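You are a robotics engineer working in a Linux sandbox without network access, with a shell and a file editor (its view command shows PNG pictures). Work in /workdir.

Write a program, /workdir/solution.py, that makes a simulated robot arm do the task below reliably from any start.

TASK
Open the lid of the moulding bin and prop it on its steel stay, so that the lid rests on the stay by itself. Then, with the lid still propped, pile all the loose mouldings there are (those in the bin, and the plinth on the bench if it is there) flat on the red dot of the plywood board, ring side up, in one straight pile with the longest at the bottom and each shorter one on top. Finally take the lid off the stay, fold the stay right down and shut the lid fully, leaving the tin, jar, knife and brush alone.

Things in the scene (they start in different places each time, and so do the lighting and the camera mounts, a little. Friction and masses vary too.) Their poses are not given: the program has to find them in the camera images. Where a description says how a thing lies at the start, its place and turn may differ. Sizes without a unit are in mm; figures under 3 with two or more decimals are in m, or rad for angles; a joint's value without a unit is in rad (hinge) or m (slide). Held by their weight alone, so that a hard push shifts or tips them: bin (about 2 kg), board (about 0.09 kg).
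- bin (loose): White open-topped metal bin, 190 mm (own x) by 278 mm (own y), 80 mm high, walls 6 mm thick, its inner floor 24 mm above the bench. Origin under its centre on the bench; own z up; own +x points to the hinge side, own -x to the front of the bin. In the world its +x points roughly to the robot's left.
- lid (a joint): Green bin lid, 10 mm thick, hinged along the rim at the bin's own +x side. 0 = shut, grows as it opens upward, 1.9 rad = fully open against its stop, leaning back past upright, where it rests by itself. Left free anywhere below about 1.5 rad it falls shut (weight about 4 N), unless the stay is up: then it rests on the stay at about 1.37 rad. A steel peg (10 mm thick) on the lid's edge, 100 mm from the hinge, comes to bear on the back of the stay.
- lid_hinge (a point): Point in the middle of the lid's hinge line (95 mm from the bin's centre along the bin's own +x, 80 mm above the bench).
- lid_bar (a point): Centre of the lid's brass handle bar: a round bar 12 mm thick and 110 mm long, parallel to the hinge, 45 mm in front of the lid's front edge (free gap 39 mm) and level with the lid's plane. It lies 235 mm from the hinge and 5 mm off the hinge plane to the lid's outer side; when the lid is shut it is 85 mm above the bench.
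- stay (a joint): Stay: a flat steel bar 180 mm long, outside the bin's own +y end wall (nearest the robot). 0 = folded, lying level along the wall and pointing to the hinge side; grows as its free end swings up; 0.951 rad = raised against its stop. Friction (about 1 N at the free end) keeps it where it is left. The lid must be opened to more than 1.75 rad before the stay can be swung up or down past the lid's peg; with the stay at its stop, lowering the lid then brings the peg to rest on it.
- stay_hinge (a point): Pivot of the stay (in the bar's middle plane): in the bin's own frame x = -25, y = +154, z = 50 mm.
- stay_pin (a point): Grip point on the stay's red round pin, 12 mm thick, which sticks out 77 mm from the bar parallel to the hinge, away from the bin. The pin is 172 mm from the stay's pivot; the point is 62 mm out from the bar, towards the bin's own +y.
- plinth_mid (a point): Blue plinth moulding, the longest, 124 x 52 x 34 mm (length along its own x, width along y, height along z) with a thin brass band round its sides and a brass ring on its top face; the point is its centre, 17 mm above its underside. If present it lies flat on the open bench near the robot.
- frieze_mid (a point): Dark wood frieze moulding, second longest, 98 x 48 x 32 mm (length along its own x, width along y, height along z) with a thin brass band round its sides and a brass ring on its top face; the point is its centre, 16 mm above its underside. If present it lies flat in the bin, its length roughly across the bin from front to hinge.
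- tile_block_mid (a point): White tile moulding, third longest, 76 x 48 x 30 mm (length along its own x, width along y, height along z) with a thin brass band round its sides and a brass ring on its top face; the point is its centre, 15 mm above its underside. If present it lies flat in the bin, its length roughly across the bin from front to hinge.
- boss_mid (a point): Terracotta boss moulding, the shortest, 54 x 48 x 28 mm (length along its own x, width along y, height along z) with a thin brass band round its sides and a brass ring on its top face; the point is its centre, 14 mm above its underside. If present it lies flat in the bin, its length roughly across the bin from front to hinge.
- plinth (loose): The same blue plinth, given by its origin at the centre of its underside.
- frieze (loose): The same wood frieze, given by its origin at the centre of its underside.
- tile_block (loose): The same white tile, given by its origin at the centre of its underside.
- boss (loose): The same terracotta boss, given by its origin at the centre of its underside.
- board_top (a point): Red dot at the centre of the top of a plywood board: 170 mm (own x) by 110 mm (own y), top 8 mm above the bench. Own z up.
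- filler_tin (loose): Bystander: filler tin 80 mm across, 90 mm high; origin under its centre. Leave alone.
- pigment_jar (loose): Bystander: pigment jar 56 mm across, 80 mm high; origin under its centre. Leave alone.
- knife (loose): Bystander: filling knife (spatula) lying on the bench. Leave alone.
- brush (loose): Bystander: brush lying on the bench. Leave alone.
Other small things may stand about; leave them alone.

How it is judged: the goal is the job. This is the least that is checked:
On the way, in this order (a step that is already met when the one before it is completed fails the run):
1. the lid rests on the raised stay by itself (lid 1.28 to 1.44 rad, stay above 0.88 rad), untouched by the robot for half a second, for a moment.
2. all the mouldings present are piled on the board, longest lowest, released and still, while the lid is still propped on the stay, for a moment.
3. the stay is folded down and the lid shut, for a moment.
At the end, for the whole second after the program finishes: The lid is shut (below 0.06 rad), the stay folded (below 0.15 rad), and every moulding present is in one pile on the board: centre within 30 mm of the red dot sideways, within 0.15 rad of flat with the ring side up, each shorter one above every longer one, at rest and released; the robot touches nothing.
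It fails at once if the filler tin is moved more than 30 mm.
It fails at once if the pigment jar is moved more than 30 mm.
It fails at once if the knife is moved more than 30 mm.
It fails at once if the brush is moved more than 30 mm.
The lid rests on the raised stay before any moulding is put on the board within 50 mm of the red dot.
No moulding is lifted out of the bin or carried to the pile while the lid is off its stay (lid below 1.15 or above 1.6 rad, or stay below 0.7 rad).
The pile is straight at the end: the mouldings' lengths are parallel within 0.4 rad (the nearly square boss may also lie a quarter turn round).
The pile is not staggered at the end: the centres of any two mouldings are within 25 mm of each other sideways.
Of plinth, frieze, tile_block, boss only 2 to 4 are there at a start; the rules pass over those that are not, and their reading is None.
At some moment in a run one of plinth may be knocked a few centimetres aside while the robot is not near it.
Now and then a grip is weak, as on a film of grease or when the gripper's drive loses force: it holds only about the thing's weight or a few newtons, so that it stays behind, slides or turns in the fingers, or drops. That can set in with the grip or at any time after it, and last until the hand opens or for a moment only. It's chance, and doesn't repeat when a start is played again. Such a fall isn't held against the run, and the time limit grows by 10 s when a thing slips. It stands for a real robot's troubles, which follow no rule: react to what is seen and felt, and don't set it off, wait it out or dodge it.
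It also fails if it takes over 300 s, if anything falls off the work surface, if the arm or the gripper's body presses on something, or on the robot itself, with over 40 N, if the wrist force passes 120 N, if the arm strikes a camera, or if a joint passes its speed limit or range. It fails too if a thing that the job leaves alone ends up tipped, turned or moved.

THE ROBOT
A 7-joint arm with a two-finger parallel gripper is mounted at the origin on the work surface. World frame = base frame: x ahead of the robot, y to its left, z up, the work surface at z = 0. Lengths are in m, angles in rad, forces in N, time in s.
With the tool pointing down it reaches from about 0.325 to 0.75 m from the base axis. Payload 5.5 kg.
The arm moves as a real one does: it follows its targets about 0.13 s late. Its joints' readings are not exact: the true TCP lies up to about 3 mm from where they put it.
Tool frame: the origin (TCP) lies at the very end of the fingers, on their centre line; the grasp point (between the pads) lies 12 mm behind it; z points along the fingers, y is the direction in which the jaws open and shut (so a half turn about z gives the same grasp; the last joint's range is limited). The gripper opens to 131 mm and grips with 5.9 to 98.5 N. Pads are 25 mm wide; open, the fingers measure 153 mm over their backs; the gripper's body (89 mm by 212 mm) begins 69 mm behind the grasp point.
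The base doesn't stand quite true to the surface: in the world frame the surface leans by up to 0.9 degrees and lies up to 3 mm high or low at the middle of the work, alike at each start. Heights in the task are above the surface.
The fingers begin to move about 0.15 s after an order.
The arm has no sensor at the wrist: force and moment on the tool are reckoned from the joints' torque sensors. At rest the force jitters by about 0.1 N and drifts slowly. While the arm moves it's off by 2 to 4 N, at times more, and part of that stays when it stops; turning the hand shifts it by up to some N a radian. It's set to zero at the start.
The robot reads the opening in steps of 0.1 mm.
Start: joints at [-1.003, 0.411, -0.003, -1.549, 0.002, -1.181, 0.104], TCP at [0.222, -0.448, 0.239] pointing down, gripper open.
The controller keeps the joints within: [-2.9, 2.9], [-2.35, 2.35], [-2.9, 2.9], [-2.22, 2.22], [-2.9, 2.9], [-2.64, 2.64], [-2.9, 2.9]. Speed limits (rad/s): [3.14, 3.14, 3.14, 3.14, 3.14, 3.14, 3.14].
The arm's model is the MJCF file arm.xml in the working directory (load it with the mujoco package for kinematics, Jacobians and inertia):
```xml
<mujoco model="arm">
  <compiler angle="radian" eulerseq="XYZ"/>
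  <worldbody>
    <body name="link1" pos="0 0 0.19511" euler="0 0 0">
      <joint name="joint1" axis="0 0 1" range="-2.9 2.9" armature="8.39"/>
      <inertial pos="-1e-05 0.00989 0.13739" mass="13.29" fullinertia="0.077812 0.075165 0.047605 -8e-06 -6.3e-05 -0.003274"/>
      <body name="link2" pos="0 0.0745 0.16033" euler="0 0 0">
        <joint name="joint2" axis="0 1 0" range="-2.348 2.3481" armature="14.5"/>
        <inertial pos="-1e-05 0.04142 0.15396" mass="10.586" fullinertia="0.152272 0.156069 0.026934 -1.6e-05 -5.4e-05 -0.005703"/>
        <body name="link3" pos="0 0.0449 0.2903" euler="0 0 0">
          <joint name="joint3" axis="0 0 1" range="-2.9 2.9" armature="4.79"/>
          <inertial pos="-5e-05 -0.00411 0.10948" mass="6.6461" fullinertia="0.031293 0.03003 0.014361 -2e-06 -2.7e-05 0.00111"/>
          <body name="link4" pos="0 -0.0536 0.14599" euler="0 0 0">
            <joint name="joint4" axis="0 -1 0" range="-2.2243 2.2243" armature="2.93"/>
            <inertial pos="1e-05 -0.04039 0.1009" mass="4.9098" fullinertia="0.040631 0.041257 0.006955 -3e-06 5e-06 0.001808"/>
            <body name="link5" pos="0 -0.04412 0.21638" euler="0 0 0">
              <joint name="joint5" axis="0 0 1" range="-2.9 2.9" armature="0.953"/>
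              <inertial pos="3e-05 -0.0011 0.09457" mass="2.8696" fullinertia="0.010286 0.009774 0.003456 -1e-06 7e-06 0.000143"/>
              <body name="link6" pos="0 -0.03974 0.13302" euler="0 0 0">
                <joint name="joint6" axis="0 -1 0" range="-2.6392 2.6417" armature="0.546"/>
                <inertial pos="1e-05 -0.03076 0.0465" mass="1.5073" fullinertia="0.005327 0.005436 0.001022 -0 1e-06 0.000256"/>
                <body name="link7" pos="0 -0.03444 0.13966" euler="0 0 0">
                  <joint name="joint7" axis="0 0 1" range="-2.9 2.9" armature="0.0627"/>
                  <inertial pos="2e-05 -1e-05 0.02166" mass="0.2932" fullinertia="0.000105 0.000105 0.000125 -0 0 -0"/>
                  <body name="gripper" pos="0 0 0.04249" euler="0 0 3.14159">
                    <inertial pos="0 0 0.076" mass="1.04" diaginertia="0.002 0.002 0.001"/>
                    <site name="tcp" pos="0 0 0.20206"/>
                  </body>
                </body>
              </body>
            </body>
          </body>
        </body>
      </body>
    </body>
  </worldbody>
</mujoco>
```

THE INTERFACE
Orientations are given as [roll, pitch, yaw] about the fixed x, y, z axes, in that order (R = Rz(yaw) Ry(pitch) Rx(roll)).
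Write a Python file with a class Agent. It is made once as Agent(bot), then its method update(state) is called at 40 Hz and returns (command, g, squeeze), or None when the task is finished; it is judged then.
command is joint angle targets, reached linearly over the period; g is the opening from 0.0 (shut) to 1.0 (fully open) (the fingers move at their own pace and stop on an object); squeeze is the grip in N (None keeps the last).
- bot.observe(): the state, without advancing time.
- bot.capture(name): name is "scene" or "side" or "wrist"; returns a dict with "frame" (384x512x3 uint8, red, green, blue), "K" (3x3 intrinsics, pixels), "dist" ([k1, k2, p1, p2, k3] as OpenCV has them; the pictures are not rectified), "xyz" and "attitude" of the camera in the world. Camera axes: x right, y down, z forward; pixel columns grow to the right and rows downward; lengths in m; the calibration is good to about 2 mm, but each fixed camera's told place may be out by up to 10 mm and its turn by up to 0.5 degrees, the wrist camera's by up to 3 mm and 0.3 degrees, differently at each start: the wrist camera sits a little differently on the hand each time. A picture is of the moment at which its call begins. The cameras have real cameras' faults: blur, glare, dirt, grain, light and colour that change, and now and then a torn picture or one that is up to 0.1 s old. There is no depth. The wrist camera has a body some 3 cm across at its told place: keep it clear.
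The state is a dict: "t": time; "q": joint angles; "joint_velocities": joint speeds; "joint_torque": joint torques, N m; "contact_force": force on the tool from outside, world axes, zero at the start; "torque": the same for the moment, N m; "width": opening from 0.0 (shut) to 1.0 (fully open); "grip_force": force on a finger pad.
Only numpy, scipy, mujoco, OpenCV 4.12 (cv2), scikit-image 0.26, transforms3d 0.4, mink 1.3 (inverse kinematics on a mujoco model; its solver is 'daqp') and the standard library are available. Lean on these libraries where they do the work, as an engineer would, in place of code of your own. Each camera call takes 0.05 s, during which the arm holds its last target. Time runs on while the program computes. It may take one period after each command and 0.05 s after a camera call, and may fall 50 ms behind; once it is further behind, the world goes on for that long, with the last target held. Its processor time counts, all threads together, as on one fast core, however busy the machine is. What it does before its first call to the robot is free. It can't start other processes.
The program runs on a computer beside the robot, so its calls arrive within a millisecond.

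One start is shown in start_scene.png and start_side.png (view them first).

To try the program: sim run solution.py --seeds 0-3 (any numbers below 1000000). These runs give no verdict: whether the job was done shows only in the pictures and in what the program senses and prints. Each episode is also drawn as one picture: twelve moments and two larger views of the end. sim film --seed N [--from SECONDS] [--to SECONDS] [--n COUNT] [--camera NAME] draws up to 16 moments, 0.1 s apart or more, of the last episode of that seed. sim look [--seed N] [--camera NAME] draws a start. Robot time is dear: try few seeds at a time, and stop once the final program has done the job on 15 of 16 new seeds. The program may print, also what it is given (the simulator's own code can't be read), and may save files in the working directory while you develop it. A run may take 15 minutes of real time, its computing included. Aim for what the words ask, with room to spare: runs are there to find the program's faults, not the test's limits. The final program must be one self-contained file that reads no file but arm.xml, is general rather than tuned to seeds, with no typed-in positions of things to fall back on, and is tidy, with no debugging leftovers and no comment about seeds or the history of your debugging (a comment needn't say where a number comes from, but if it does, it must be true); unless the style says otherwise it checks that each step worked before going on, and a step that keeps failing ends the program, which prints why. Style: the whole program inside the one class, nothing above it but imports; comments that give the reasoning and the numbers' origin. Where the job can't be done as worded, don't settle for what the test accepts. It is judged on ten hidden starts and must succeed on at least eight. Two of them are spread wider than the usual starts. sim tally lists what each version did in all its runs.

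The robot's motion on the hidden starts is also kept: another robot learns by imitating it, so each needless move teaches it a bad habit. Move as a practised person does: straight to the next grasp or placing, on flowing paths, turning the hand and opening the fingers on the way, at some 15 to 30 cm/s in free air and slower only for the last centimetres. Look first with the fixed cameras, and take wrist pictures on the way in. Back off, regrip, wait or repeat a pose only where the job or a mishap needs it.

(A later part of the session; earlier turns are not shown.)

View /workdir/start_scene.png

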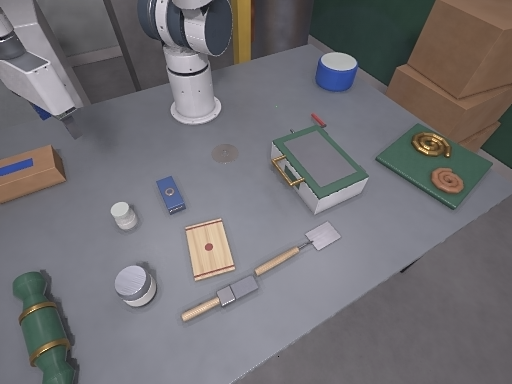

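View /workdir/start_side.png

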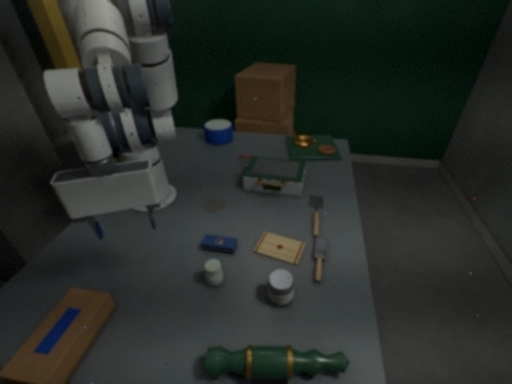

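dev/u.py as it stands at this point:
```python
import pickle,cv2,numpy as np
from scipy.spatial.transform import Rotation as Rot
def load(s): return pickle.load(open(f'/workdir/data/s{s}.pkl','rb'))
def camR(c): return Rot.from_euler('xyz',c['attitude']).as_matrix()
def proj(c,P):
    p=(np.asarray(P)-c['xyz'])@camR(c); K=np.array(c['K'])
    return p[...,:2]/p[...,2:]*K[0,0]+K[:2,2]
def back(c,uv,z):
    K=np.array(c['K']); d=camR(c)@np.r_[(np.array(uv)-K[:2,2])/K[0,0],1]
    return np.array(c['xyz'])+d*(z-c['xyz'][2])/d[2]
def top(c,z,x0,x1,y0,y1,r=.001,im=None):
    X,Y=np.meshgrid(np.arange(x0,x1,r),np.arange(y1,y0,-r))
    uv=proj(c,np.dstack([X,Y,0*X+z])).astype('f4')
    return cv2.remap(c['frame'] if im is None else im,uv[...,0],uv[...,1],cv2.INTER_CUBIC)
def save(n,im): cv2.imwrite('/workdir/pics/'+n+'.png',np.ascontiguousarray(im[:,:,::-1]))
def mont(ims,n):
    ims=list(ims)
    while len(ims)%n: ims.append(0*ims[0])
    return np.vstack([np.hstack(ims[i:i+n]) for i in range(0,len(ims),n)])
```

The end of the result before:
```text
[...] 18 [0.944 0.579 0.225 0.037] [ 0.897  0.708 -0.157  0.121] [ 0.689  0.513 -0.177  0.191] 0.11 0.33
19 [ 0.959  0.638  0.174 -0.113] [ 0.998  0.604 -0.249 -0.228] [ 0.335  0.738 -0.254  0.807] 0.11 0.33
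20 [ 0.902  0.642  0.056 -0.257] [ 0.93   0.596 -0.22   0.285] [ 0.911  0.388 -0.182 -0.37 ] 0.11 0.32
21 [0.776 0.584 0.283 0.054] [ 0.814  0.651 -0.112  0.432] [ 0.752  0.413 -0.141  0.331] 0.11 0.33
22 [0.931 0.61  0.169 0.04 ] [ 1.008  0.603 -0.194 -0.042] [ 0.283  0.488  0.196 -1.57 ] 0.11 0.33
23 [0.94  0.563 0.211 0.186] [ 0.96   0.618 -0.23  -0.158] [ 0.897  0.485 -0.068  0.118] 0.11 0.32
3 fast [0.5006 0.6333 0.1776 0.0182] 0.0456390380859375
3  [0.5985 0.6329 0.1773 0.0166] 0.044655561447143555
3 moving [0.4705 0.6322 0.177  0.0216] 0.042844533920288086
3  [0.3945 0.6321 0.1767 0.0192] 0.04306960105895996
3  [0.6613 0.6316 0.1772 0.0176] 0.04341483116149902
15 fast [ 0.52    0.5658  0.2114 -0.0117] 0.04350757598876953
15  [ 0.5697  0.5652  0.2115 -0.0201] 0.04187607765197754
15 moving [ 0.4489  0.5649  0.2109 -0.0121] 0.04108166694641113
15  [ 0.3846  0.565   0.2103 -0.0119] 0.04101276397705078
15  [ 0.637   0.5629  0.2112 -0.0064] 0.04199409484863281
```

```bash
cd /workdir/dev; cat base.py vis.py - > e2.py <<'E'
class Agent(Base,Vis):
    def P(s,p,yaw=0,lean=0,roll=0):
        x,y,a=s.bin; c,n=np.cos(a),np.sin(a)
        return np.array([x+c*p[0]-n*p[1],y+n*p[0]+c*p[1],p[2]+.002,a-np.pi/2+yaw,lean,roll])
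    def bar(s,t,d=(0,0,0)): return s.P(np.array([.095-.235*np.cos(t)+.005*np.sin(t),0,.08+.235*np.sin(t)+.005*np.cos(t)])+d)
    def pin(s,t,d=(0,0,0)): return s.P(np.array([-.025+.172*np.cos(t),.216,.05+.172*np.sin(t)])+d,0,-.2,-.3)
    def arc(s,f,a,b,r,v=.2):
        n=int(abs(b-a)*r/v/.025)
        for t in np.linspace(a,b,n+1)[1:]: s.aim=f(t); yield
        yield from s.wait(.5)
    def grab(s):
        yield from s.wait(.35); s.g=0; yield from s.wait(.6); print('grab',round(s.st['t'],2),s.st['width']*131,s.st['grip_force'],s.st['contact_force'].round(1))
    def free(s):
        print('free',round(s.st['t'],2),s.st['width']*131,s.st['contact_force'].round(1)); s.g=.34; yield from s.wait(.3)
    def job(s):
        k=s.seed(); s.tag='e2_%d'%k; s.sq=20
        b=s.search(s.cap('scene'),s.paint(s.LID,(.32,.31),.005),.005,.092,(.58,.2),.25,np.pi/2+np.arange(-.6,.61,.06)); s.bin=b[1:]
        s.g=.3
        yield from s.move(s.bar(0,(0,0,.17))); yield from s.wait(.4)
        b=s.search(s.cap('wrist'),s.paint(s.LID,(.32,.31),.002),.002,.091,b[1:3],.03,b[3]+np.arange(-.04,.041,.02)); s.bin=b[1:]; print(b); s.pics[-1]['bin']=s.bin
        yield from s.move(s.bar(0,(0,0,.04))); yield from s.move(s.bar(0),.1); yield from s.grab(); s.cap('wrist')
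        yield from s.arc(s.bar,0,1.87,.235); yield from s.free(); s.cap('scene')
        yield from s.move(s.bar(1.87,(0,.06,.03))); yield from s.move(s.pin(0,(0,-.01,.24))); yield from s.move(s.pin(0,(0,0,.04))); yield from s.move(s.pin(0),.1); yield from s.grab()
        s.cap('wrist'); s.cap('scene'); s.cap('side')
        yield from s.arc(s.pin,0,.935,.172,.15); yield from s.free(); s.cap('scene'); s.cap('side')
        yield from s.move(s.pin(.935,(.03,0,.11))); yield from s.move(s.bar(1.9,(0,.03,.035))); yield from s.move(s.bar(1.9),.1); yield from s.grab()
        yield from s.arc(s.bar,1.9,1.38,.235,.15); yield from s.free()
        yield from s.move(s.bar(1.38,(0,0,.04))); yield from s.move(s.P((-.25,0,.33),-.8)); yield from s.wait(.4);s.cap('scene');s.cap('side');s.cap('wrist')
        s.g=.6
        yield from s.move(s.P((-.1,0,.22),-np.pi/2,.3)); yield from s.wait(.5);s.cap('scene');s.cap('side');s.cap('wrist')
        yield from s.move(s.P((-.06,0,.14),-np.pi/2,.3)); yield from s.wait(.5);s.cap('scene');s.cap('side');s.cap('wrist')
E
cd ..; sim run dev/e2.py --seeds 1,7,20
```

```text
seed 1: ran (22.97 s, 0.17 s of it while the program computed)
  peaks (forces smoothed over 0.04 s; joint_speed as a share of its limit): {'wrist_N': 32.12, 'joint_speed': 0.41}
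  printed:
    [0.55992013 0.57744657 0.15004896 1.65673863]
    grab 4.89 11.541189931350115 19.988180100917816 [1.6 6.1 1.4]
    free 7.62 11.541189931350115 [-3.4 13.4 27.7]
    grab 10.97 11.541189931350115 20.04154827212915 [1.7 7.8 0.7]
    free 12.67 11.541189931350115 [ 2.  11.4  3.9]
    grab 15.72 11.541189931350115 19.961304059252143 [1.5 5.2 0. ]
    free 17.02 11.541189931350115 [ 0.8  6.8 -9.2]
seed 7: ran (23.41 s, 0.16 s of it while the program computed)
  peaks (forces smoothed over 0.04 s; joint_speed as a share of its limit): {'wrist_N': 23.95, 'joint_speed': 0.52}
  printed:
    [0.53359163 0.5678491  0.28165193 1.71718906]
    grab 5.33 11.541189931350115 19.994780123233795 [-3.2  0.2  2.3]
    free 8.06 11.541189931350115 [-7.1  4.4 16. ]
    grab 11.41 11.541189931350115 20.00189870595932 [-2.7  2.1 -0.3]
    free 13.11 11.541189931350115 [-4.2  5.9  3. ]
    grab 16.16 11.541189931350115 19.977171634091064 [-3.8  0.6  1.9]
    free 17.46 11.541189931350115 [ 1.3  3.1 -2.9]
seed 20: stopped at 19.86 s: the arm or the gripper's body pressed on something with over 40 N (19.86 s, 0.15 s of it while the program computed)
  peaks (forces smoothed over 0.04 s; joint_speed as a share of its limit): {'wrist_N': 51.46, 'joint_speed': 0.62}
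  printed:
    [0.49401802 0.63975841 0.06125598 1.31138849]
    grab 4.67 11.541189931350115 19.996609389781952 [-2.6 -4.6  1.2]
    free 7.4 11.541189931350115 [-4.5  6.  20.4]
    grab 10.75 11.541189931350115 20.01641035079956 [-4.2  0.8 -1.2]
    free 12.45 11.541189931350115 [-3.4  3.   2.4]
    grab 15.5 11.541189931350115 19.943883509840816 [-4.5  0.7  9.3]
    free 16.8 11.541189931350115 [ 0.7  2.7 -3.9]
seed 1 drawn, picture: /workdir/pics/film_29_1.png
seed 7 drawn, picture: /workdir/pics/film_29_7.png
seed 20 drawn, picture: /workdir/pics/film_29_20.png
3 run
```

```bash
cd /workdir/dev; python - <<'E'
from u import *
np.set_printoptions(precision=4,suppress=True,linewidth=150)
for k in [1,7]:
    log,pics=pickle.load(open(f'../data/r_e2_{k}.pkl','rb'))
    save('z%d'%k,mont([p['frame'] for p in pics[3:]],4))
log,pics=pickle.load(open(f'../data/r_e2_1.pkl','rb'))
for l in log[170:660:4]: print(round(l['t'],2),l['cmd'][:3],((l['hand']-l['cmd'])[:3]*1000).round(1),l['contact_force'].round(1),round(l['width']*131,1),round(l['grip_force'],1))
E
```

View /workdir/pics/z1.png

View /workdir/pics/z7.png

View /workdir/pics/film_29_20.png

```text
4.57 [0.5895 0.0106 0.087 ] [0.5 0.2 0.5] [ 0.9  4.8 -1.1] 24.7 0.0
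4.67 [0.5895 0.0106 0.087 ] [ 0.3 -0.8  0.4] [0.6 6.5 1.3] 11.5 20.0
4.77 [0.5895 0.0106 0.087 ] [0.4 0.1 0.4] [1.1 7.3 2.7] 11.5 20.0
4.87 [0.5895 0.0106 0.087 ] [0.4 0.1 0.4] [1.7 6.4 2.2] 11.5 20.0
5.02 [0.5895 0.0106 0.0879] [ 0.4  0.1 -0.5] [1.7 5.6 1.3] 11.5 20.0
5.12 [0.5894 0.0111 0.0947] [ 0.4 -0.4 -7.2] [1.7 5.8 1.5] 11.5 20.0
5.22 [0.5893 0.0126 0.11  ] [ -0.7  -2.1 -22.2] [ 8.8  6.  -2.3] 11.5 20.0
5.32 [0.589  0.0159 0.1295] [ -5.4  -5.  -32.8] [ 2.9  5.4 -4.4] 11.5 20.1
5.42 [0.5886 0.0208 0.1491] [ -3.4  -7.5 -32.3] [ 2.3  2.6 -3.4] 11.5 20.0
5.52 [0.588  0.0273 0.1681] [ -2.5 -10.1 -31.2] [ 2.4  3.2 -2.6] 11.5 20.0
5.62 [0.5873 0.0355 0.1865] [ -2.  -12.9 -30.2] [ 0.7  0.5 -2.4] 11.5 20.0
5.72 [0.5865 0.0452 0.2042] [ -1.4 -15.4 -29. ] [ 1.8 -0.1 -2.4] 11.5 20.0
5.82 [0.5855 0.0564 0.2209] [ -0.9 -17.7 -27.6] [ 2.6  0.4 -1.8] 11.5 20.0
5.92 [0.5844 0.069  0.2366] [ -0.5 -19.8 -26. ] [2.  1.  0.3] 11.5 20.0
6.02 [0.5832 0.0829 0.2512] [ -0.2 -21.8 -24.3] [ 4.   0.5 -1.3] 11.5 20.0
6.12 [0.5819 0.0979 0.2645] [  0.1 -23.7 -22.4] [ 2.1 -1.1  0.1] 11.5 20.0
6.22 [0.5805 0.1141 0.2765] [  0.4 -25.4 -20.4] [ 2.7 -0.2  2.5] 11.5 20.0
6.32 [0.5791 0.1312 0.287 ] [  0.6 -27.  -18.2] [2.3 0.7 3.3] 11.5 20.0
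6.42 [0.5775 0.1492 0.2961] [  0.9 -28.4 -15.9] [ 2.7 -0.3  3.6] 11.5 20.0
6.52 [0.5759 0.1679 0.3035] [  1.  -29.2 -12.6] [2.4 0.2 3.3] 11.5 20.0
6.62 [0.5743 0.1871 0.3093] [  1.  -29.4  -7.8] [1.4 2.7 1.4] 11.5 20.0
6.72 [0.5726 0.2067 0.3134] [  1.2 -30.5  -4. ] [0.8 0.2 4.7] 11.5 20.0
6.82 [0.5708 0.2267 0.3158] [  1.3 -31.4  -0.8] [-1.1  0.8 10.6] 11.5 20.0
6.92 [0.5691 0.2468 0.3165] [  1.4 -31.7   2.5] [-1.9 -0.5 17.1] 11.5 20.0
7.02 [0.5674 0.2668 0.3155] [  1.4 -31.3   5.8] [-3.8 -0.8 21.6] 11.5 20.0
7.12 [0.5657 0.2867 0.3127] [  1.3 -30.3   9. ] [-7.   3.  27.3] 11.5 20.0
7.22 [0.5641 0.3046 0.3089] [  1.4 -27.1  11.4] [-5.8  6.1 30. ] 11.5 20.0
7.32 [0.5632 0.3154 0.306 ] [  0.9 -17.5  11.1] [-6.2  9.8 31.8] 11.5 20.0
7.42 [0.5629 0.3184 0.3051] [-0.2 -4.8  8.3] [-6.4 13.3 30.3] 11.5 20.0
7.52 [0.5629 0.3185 0.3051] [-0.8  2.   6.3] [-5.4 14.2 30.4] 11.5 20.0
7.62 [0.5629 0.3185 0.3051] [-0.4  2.9  6. ] [-3.4 13.4 27.7] 11.5 20.0
7.72 [0.5629 0.3185 0.3051] [-0.3  2.8  6. ] [-2.1 12.1 26.6] 11.5 20.0
7.82 [0.5629 0.3185 0.3051] [-1.1  0.9  3.9] [-0.8  3.4  0.4] 16.6 0.0
7.97 [0.5628 0.3185 0.3051] [-1.1  1.6  1.9] [3.1 4.4 1.4] 41.8 0.4
8.07 [0.5595 0.3182 0.3068] [ 2.5  0.9 -0.8] [2.  5.  1.8] 44.2 0.4
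8.17 [0.5474 0.3171 0.3129] [13.5  1.9 -7.6] [4.9 7.2 2.9] 44.5 0.6
8.27 [0.5276 0.3154 0.3225] [ 24.7  -0.7 -18.7] [ 2.6  4.7 -2.5] 44.5 0.3
8.37 [0.5056 0.3126 0.3292] [ 30.6   1.1 -16.2] [2.7 5.3 0.8] 44.5 0.2
8.47 [0.483  0.3083 0.3282] [32.2  4.6 -5.6] [1.6 5.4 2.4] 44.5 0.0
8.57 [0.4601 0.303  0.3222] [33.7  6.2  4.1] [3.4 4.1 0.8] 44.5 0.0
8.67 [0.4371 0.2975 0.3153] [33.2  7.3  7.6] [2.3 4.6 1. ] 44.5 0.0
8.77 [0.4141 0.2919 0.3084] [32.3  7.6  8.4] [3.7 7.6 0.4] 44.5 0.0
8.87 [0.3913 0.2864 0.3014] [31.8  7.6  8.9] [1.  6.2 0.6] 44.5 0.0
8.97 [0.3717 0.2818 0.2918] [28.4  6.8 11.7] [ 1.7  6.  -0.2] 44.5 0.0
9.07 [0.3608 0.2792 0.2753] [18.1  5.  20.3] [1.5 4.8 1.4] 44.5 0.0
9.17 [0.3576 0.2787 0.2526] [ 6.8  3.2 30. ] [0.5 6.3 1.4] 44.5 0.0
9.27 [0.3564 0.2786 0.2284] [ 2.1  2.1 37. ] [-0.3  6.6  0.2] 44.5 0.0
9.37 [0.3552 0.2784 0.2041] [ 1.7  1.5 38.3] [1.  5.2 0.4] 44.5 0.0
9.47 [0.354  0.2783 0.1799] [ 2.   1.  38.2] [ 2.5  5.5 -0. ] 44.5 0.0
9.57 [0.3528 0.2782 0.1556] [ 2.3  1.  38.2] [1.8 5.5 1. ] 44.5 0.0
9.67 [0.3516 0.2781 0.1314] [ 2.6  1.2 38.2] [2.1 6.  0.6] 44.5 0.0
9.77 [0.3505 0.278  0.1084] [ 2.8  1.5 37. ] [-1.   5.7  1.9] 44.5 0.0
9.87 [0.3498 0.278  0.0905] [ 2.4  1.5 31.2] [ 0.6  6.1 -0.3] 44.5 0.0
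9.97 [0.3496 0.278  0.0783] [ 1.6  1.2 23. ] [ 1.2  5.5 -1.6] 44.5 0.0
10.07 [0.3496 0.278  0.0683] [ 0.9  1.4 18.2] [1.6 5.6 0.4] 44.5 0.0
10.17 [0.3496 0.278  0.0592] [ 0.8  2.3 16.1] [2.3 6.2 2.2] 44.5 0.2
10.27 [0.3496 0.278  0.0536] [ 0.2  2.2 11.2] [1.1 5.4 0.7] 44.5 0.0
10.37 [0.3496 0.278  0.0521] [-0.6  1.4  4.7] [1.9 6.  0.8] 44.5 0.0
10.47 [0.3496 0.278  0.052 ] [-0.5  0.8  1.1] [2.2 7.1 1.5] 44.5 0.0
10.57 [0.3496 0.278  0.052 ] [-0.2  0.9  0.5] [1.8 7.6 1.5] 42.9 0.0
10.67 [0.3496 0.278  0.052 ] [-0.6  2.5  0. ] [-2.  10.3 -1. ] 24.7 1.7
10.77 [0.3496 0.278  0.052 ] [0.1 1.1 0.3] [0.  6.2 0.6] 11.5 20.0
10.87 [0.3496 0.278  0.052 ] [0.1 1.1 0.3] [1.  7.2 1. ] 11.5 20.0
10.97 [0.3496 0.278  0.052 ] [0.1 1.1 0.1] [1.7 7.8 0.7] 11.5 20.0
11.22 [0.3496 0.2779 0.0534] [ 0.1  1.1 -1.5] [2.6 8.1 0.6] 11.5 20.0
11.32 [0.3497 0.2776 0.0602] [-0.   1.4 -8.2] [ 2.9  9.8 -1.1] 11.5 20.0
11.42 [0.3498 0.2763 0.073 ] [ -1.3  -0.9 -19.2] [ 2.1  9.  -4.2] 11.5 20.1
11.52 [0.35   0.2738 0.088 ] [ -2.5  -1.7 -23.7] [ 1.5  7.5 -3.7] 11.7 20.0
11.62 [0.3503 0.2699 0.1028] [ -1.7   2.  -22.4] [ 0.1  5.2 -3.8] 11.7 20.0
11.72 [0.3508 0.2648 0.1172] [ -1.    5.2 -20.9] [ 2.2  6.6 -3.3] 11.5 20.0
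11.82 [0.3513 0.2584 0.131 ] [ -1.    7.1 -20.1] [ 2.8  5.7 -2.7] 11.5 20.0
11.92 [0.352  0.2507 0.1443] [ -0.9   9.  -19. ] [ 3.8  6.2 -3.8] 11.7 20.0
12.02 [0.3527 0.242  0.1568] [ -0.5  11.9 -17.6] [ 3.3  4.5 -4.3] 11.5 20.0
12.12 [0.3536 0.2322 0.1684] [  0.1  14.8 -15.8] [ 3.   7.2 -3.3] 11.5 20.0
12.22 [0.3545 0.2216 0.179 ] [  0.2  16.3 -14.2] [ 2.6  8.7 -2.8] 11.5 20.0
12.32 [0.3552 0.2129 0.1867] [  0.6  15.  -10.6] [ 3.9  6.8 -3.5] 11.5 20.0
12.42 [0.3556 0.2089 0.19  ] [ 1.1  9.3 -4.7] [ 4.1  8.3 -0.3] 11.5 20.0
12.52 [0.3556 0.2084 0.1904] [ 1.   3.3 -0.5] [3.4 8.7 0.5] 11.5 20.0
12.62 [0.3556 0.2084 0.1904] [0.7 1.2 0.4] [ 2.9 10.6  1.4] 11.5 20.0
12.72 [0.3556 0.2084 0.1904] [0.6 0.8 0.4] [ 2.5 11.1  3.1] 11.5 20.0
12.82 [0.3556 0.2084 0.1904] [0.5 0.6 0.4] [ 2.4 11.1  4. ] 11.5 20.0
12.92 [0.3556 0.2084 0.1904] [-1.  -1.9 -0.3] [ 1.8  6.6 -0.2] 26.1 0.0
13.12 [0.3556 0.2086 0.1914] [-1.  -1.9 -1.3] [1.6 6.8 0.6] 44.2 0.0
13.22 [0.3554 0.2107 0.1992] [-0.8 -4.2 -9.1] [1.1 6.7 0.7] 44.5 0.0
13.32 [0.355  0.2156 0.2169] [ -1.4 -11.  -23.1] [ 1.2  6.2 -1.1] 44.5 0.0
13.42 [0.3545 0.2217 0.2396] [ -0.1 -13.3 -31.8] [ 1.1  6.4 -0.7] 44.5 0.0
13.52 [0.354  0.228  0.2627] [  0.5 -13.7 -34.3] [ 1.5  6.  -1.8] 44.5 0.0
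13.62 [0.3554 0.2347 0.2842] [ -1.1 -13.7 -33. ] [-0.2  5.8 -1.4] 44.5 0.0
13.72 [0.3647 0.2427 0.2991] [ -9.9 -14.6 -25.6] [-0.3  6.6 -0.8] 44.5 0.0
13.82 [0.3831 0.2523 0.3065] [-23.6 -14.4 -14.8] [ 0.3  6.7 -0.9] 44.5 0.0
13.92 [0.4047 0.2625 0.3111] [-31.1 -14.5  -5.4] [ 0.2  6.1 -0.1] 44.5 0.0
14.02 [0.4264 0.2727 0.3157] [-33.4 -15.4  -4.2] [0.8 6.1 0.6] 44.5 0.0
14.12 [0.4482 0.2829 0.3202] [-33.8 -16.2  -4.5] [0.8 6.2 0.2] 44.5 0.0
14.22 [0.4699 0.2932 0.3247] [-33.8 -16.5  -4.6] [ 2.1  5.8 -0.2] 44.5 0.0
14.32 [0.4917 0.3034 0.3293] [-33.8 -16.4  -4.6] [ 0.7  5.6 -0.3] 44.5 0.0
14.42 [0.5127 0.3132 0.3333] [-33.1 -15.8  -4.1] [ 1.6  5.  -1. ] 44.5 0.0
14.52 [0.5293 0.3201 0.3338] [-28.  -12.8  -0.6] [0.9 5.9 0.6] 44.5 0.0
14.62 [0.5393 0.323  0.3293] [-18.6  -8.    4.9] [ 1.4  5.3 -0. ] 44.5 0.0
14.72 [0.5458 0.3237 0.3221] [-12.   -4.6   8.1] [3.5 4.5 1.2] 44.5 0.0
14.82 [0.5521 0.3242 0.3147] [-10.8  -2.9   9.6] [2.1 5.5 0.7] 44.5 0.0
14.92 [0.5579 0.3247 0.308 ] [-11.2  -2.3  10.3] [-0.7  6.3  1.7] 44.5 0.0
15.02 [0.5614 0.325  0.3039] [-7.9 -1.   7.4] [2.2 3.8 0.3] 44.5 0.0
15.12 [0.5623 0.3251 0.3028] [-4.  -0.6  2.4] [0.7 3.1 1.4] 44.5 0.0
15.22 [0.5624 0.3251 0.3028] [-1.6 -0.4 -0.1] [ 2.   4.9 -0.7] 44.5 0.0
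15.32 [0.5624 0.3251 0.3028] [-0.7  0.   0.2] [ 1.7  5.3 -1.3] 42.9 0.0
15.42 [0.5624 0.3251 0.3028] [-0.4  0.3  0.4] [ 1.9  4.8 -0.5] 24.7 0.0
15.52 [0.5624 0.3251 0.3028] [-0.3  0.6  0.5] [ 2.3  5.1 -0.4] 11.5 20.0
15.62 [0.5624 0.3251 0.3028] [-0.3  0.6  0.5] [ 1.7  4.9 -0.3] 11.5 20.0
15.72 [0.5624 0.3251 0.3028] [-0.3  0.6  0.5] [1.5 5.2 0. ] 11.5 20.0
15.82 [0.5625 0.3238 0.3032] [-0.3  1.9  0. ] [-0.   6.6  3.5] 11.5 20.0
15.92 [0.563  0.3174 0.3053] [-0.7  8.1 -2. ] [-0.9  7.7  4. ] 11.5 20.0
16.02 [0.5641 0.305  0.3088] [-0.1 18.6 -5.2] [-2.  11.7 16.5] 11.5 19.9
16.12 [0.5654 0.2903 0.3123] [ 0.2 24.5 -6.1] [ 1.1 12.1 15.9] 11.5 20.0
16.22 [0.5667 0.2753 0.3147] [ 0.5 24.8 -5.1] [ 1.5 10.2 13.2] 11.5 20.0
16.32 [0.568  0.2601 0.3162] [ 0.8 24.3 -4.1] [4.1 8.6 8. ] 11.5 20.0
16.42 [0.5693 0.245  0.3168] [ 1.2 24.  -3.1] [5.9 7.2 4.7] 11.5 20.0
16.52 [0.5706 0.2298 0.3163] [ 0.8 23.4 -2. ] [5.9 8.6 2.8] 11.5 20.0
16.62 [0.5718 0.216  0.3151] [-0.  21.5 -0.7] [ 6.   8.8 -1.9] 11.5 19.9
16.72 [0.5725 0.2076 0.314 ] [-0.8 14.8 -0.4] [ 4.2  6.7 -6.5] 11.5 19.9
16.82 [0.5727 0.2053 0.3137] [-1.1  6.1 -0.9] [ 2.1  7.7 -8.7] 11.5 19.9
16.92 [0.5727 0.2052 0.3137] [-1.   1.4 -1. ] [ 2.   6.8 -9.7] 11.5 19.9
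17.02 [0.5727 0.2052 0.3137] [-1.   1.  -0.9] [ 0.8  6.8 -9.2] 11.5 19.9
17.12 [0.5727 0.2052 0.3137] [-1.   1.2 -0.9] [ 0.5  7.5 -9.9] 11.5 19.9
```

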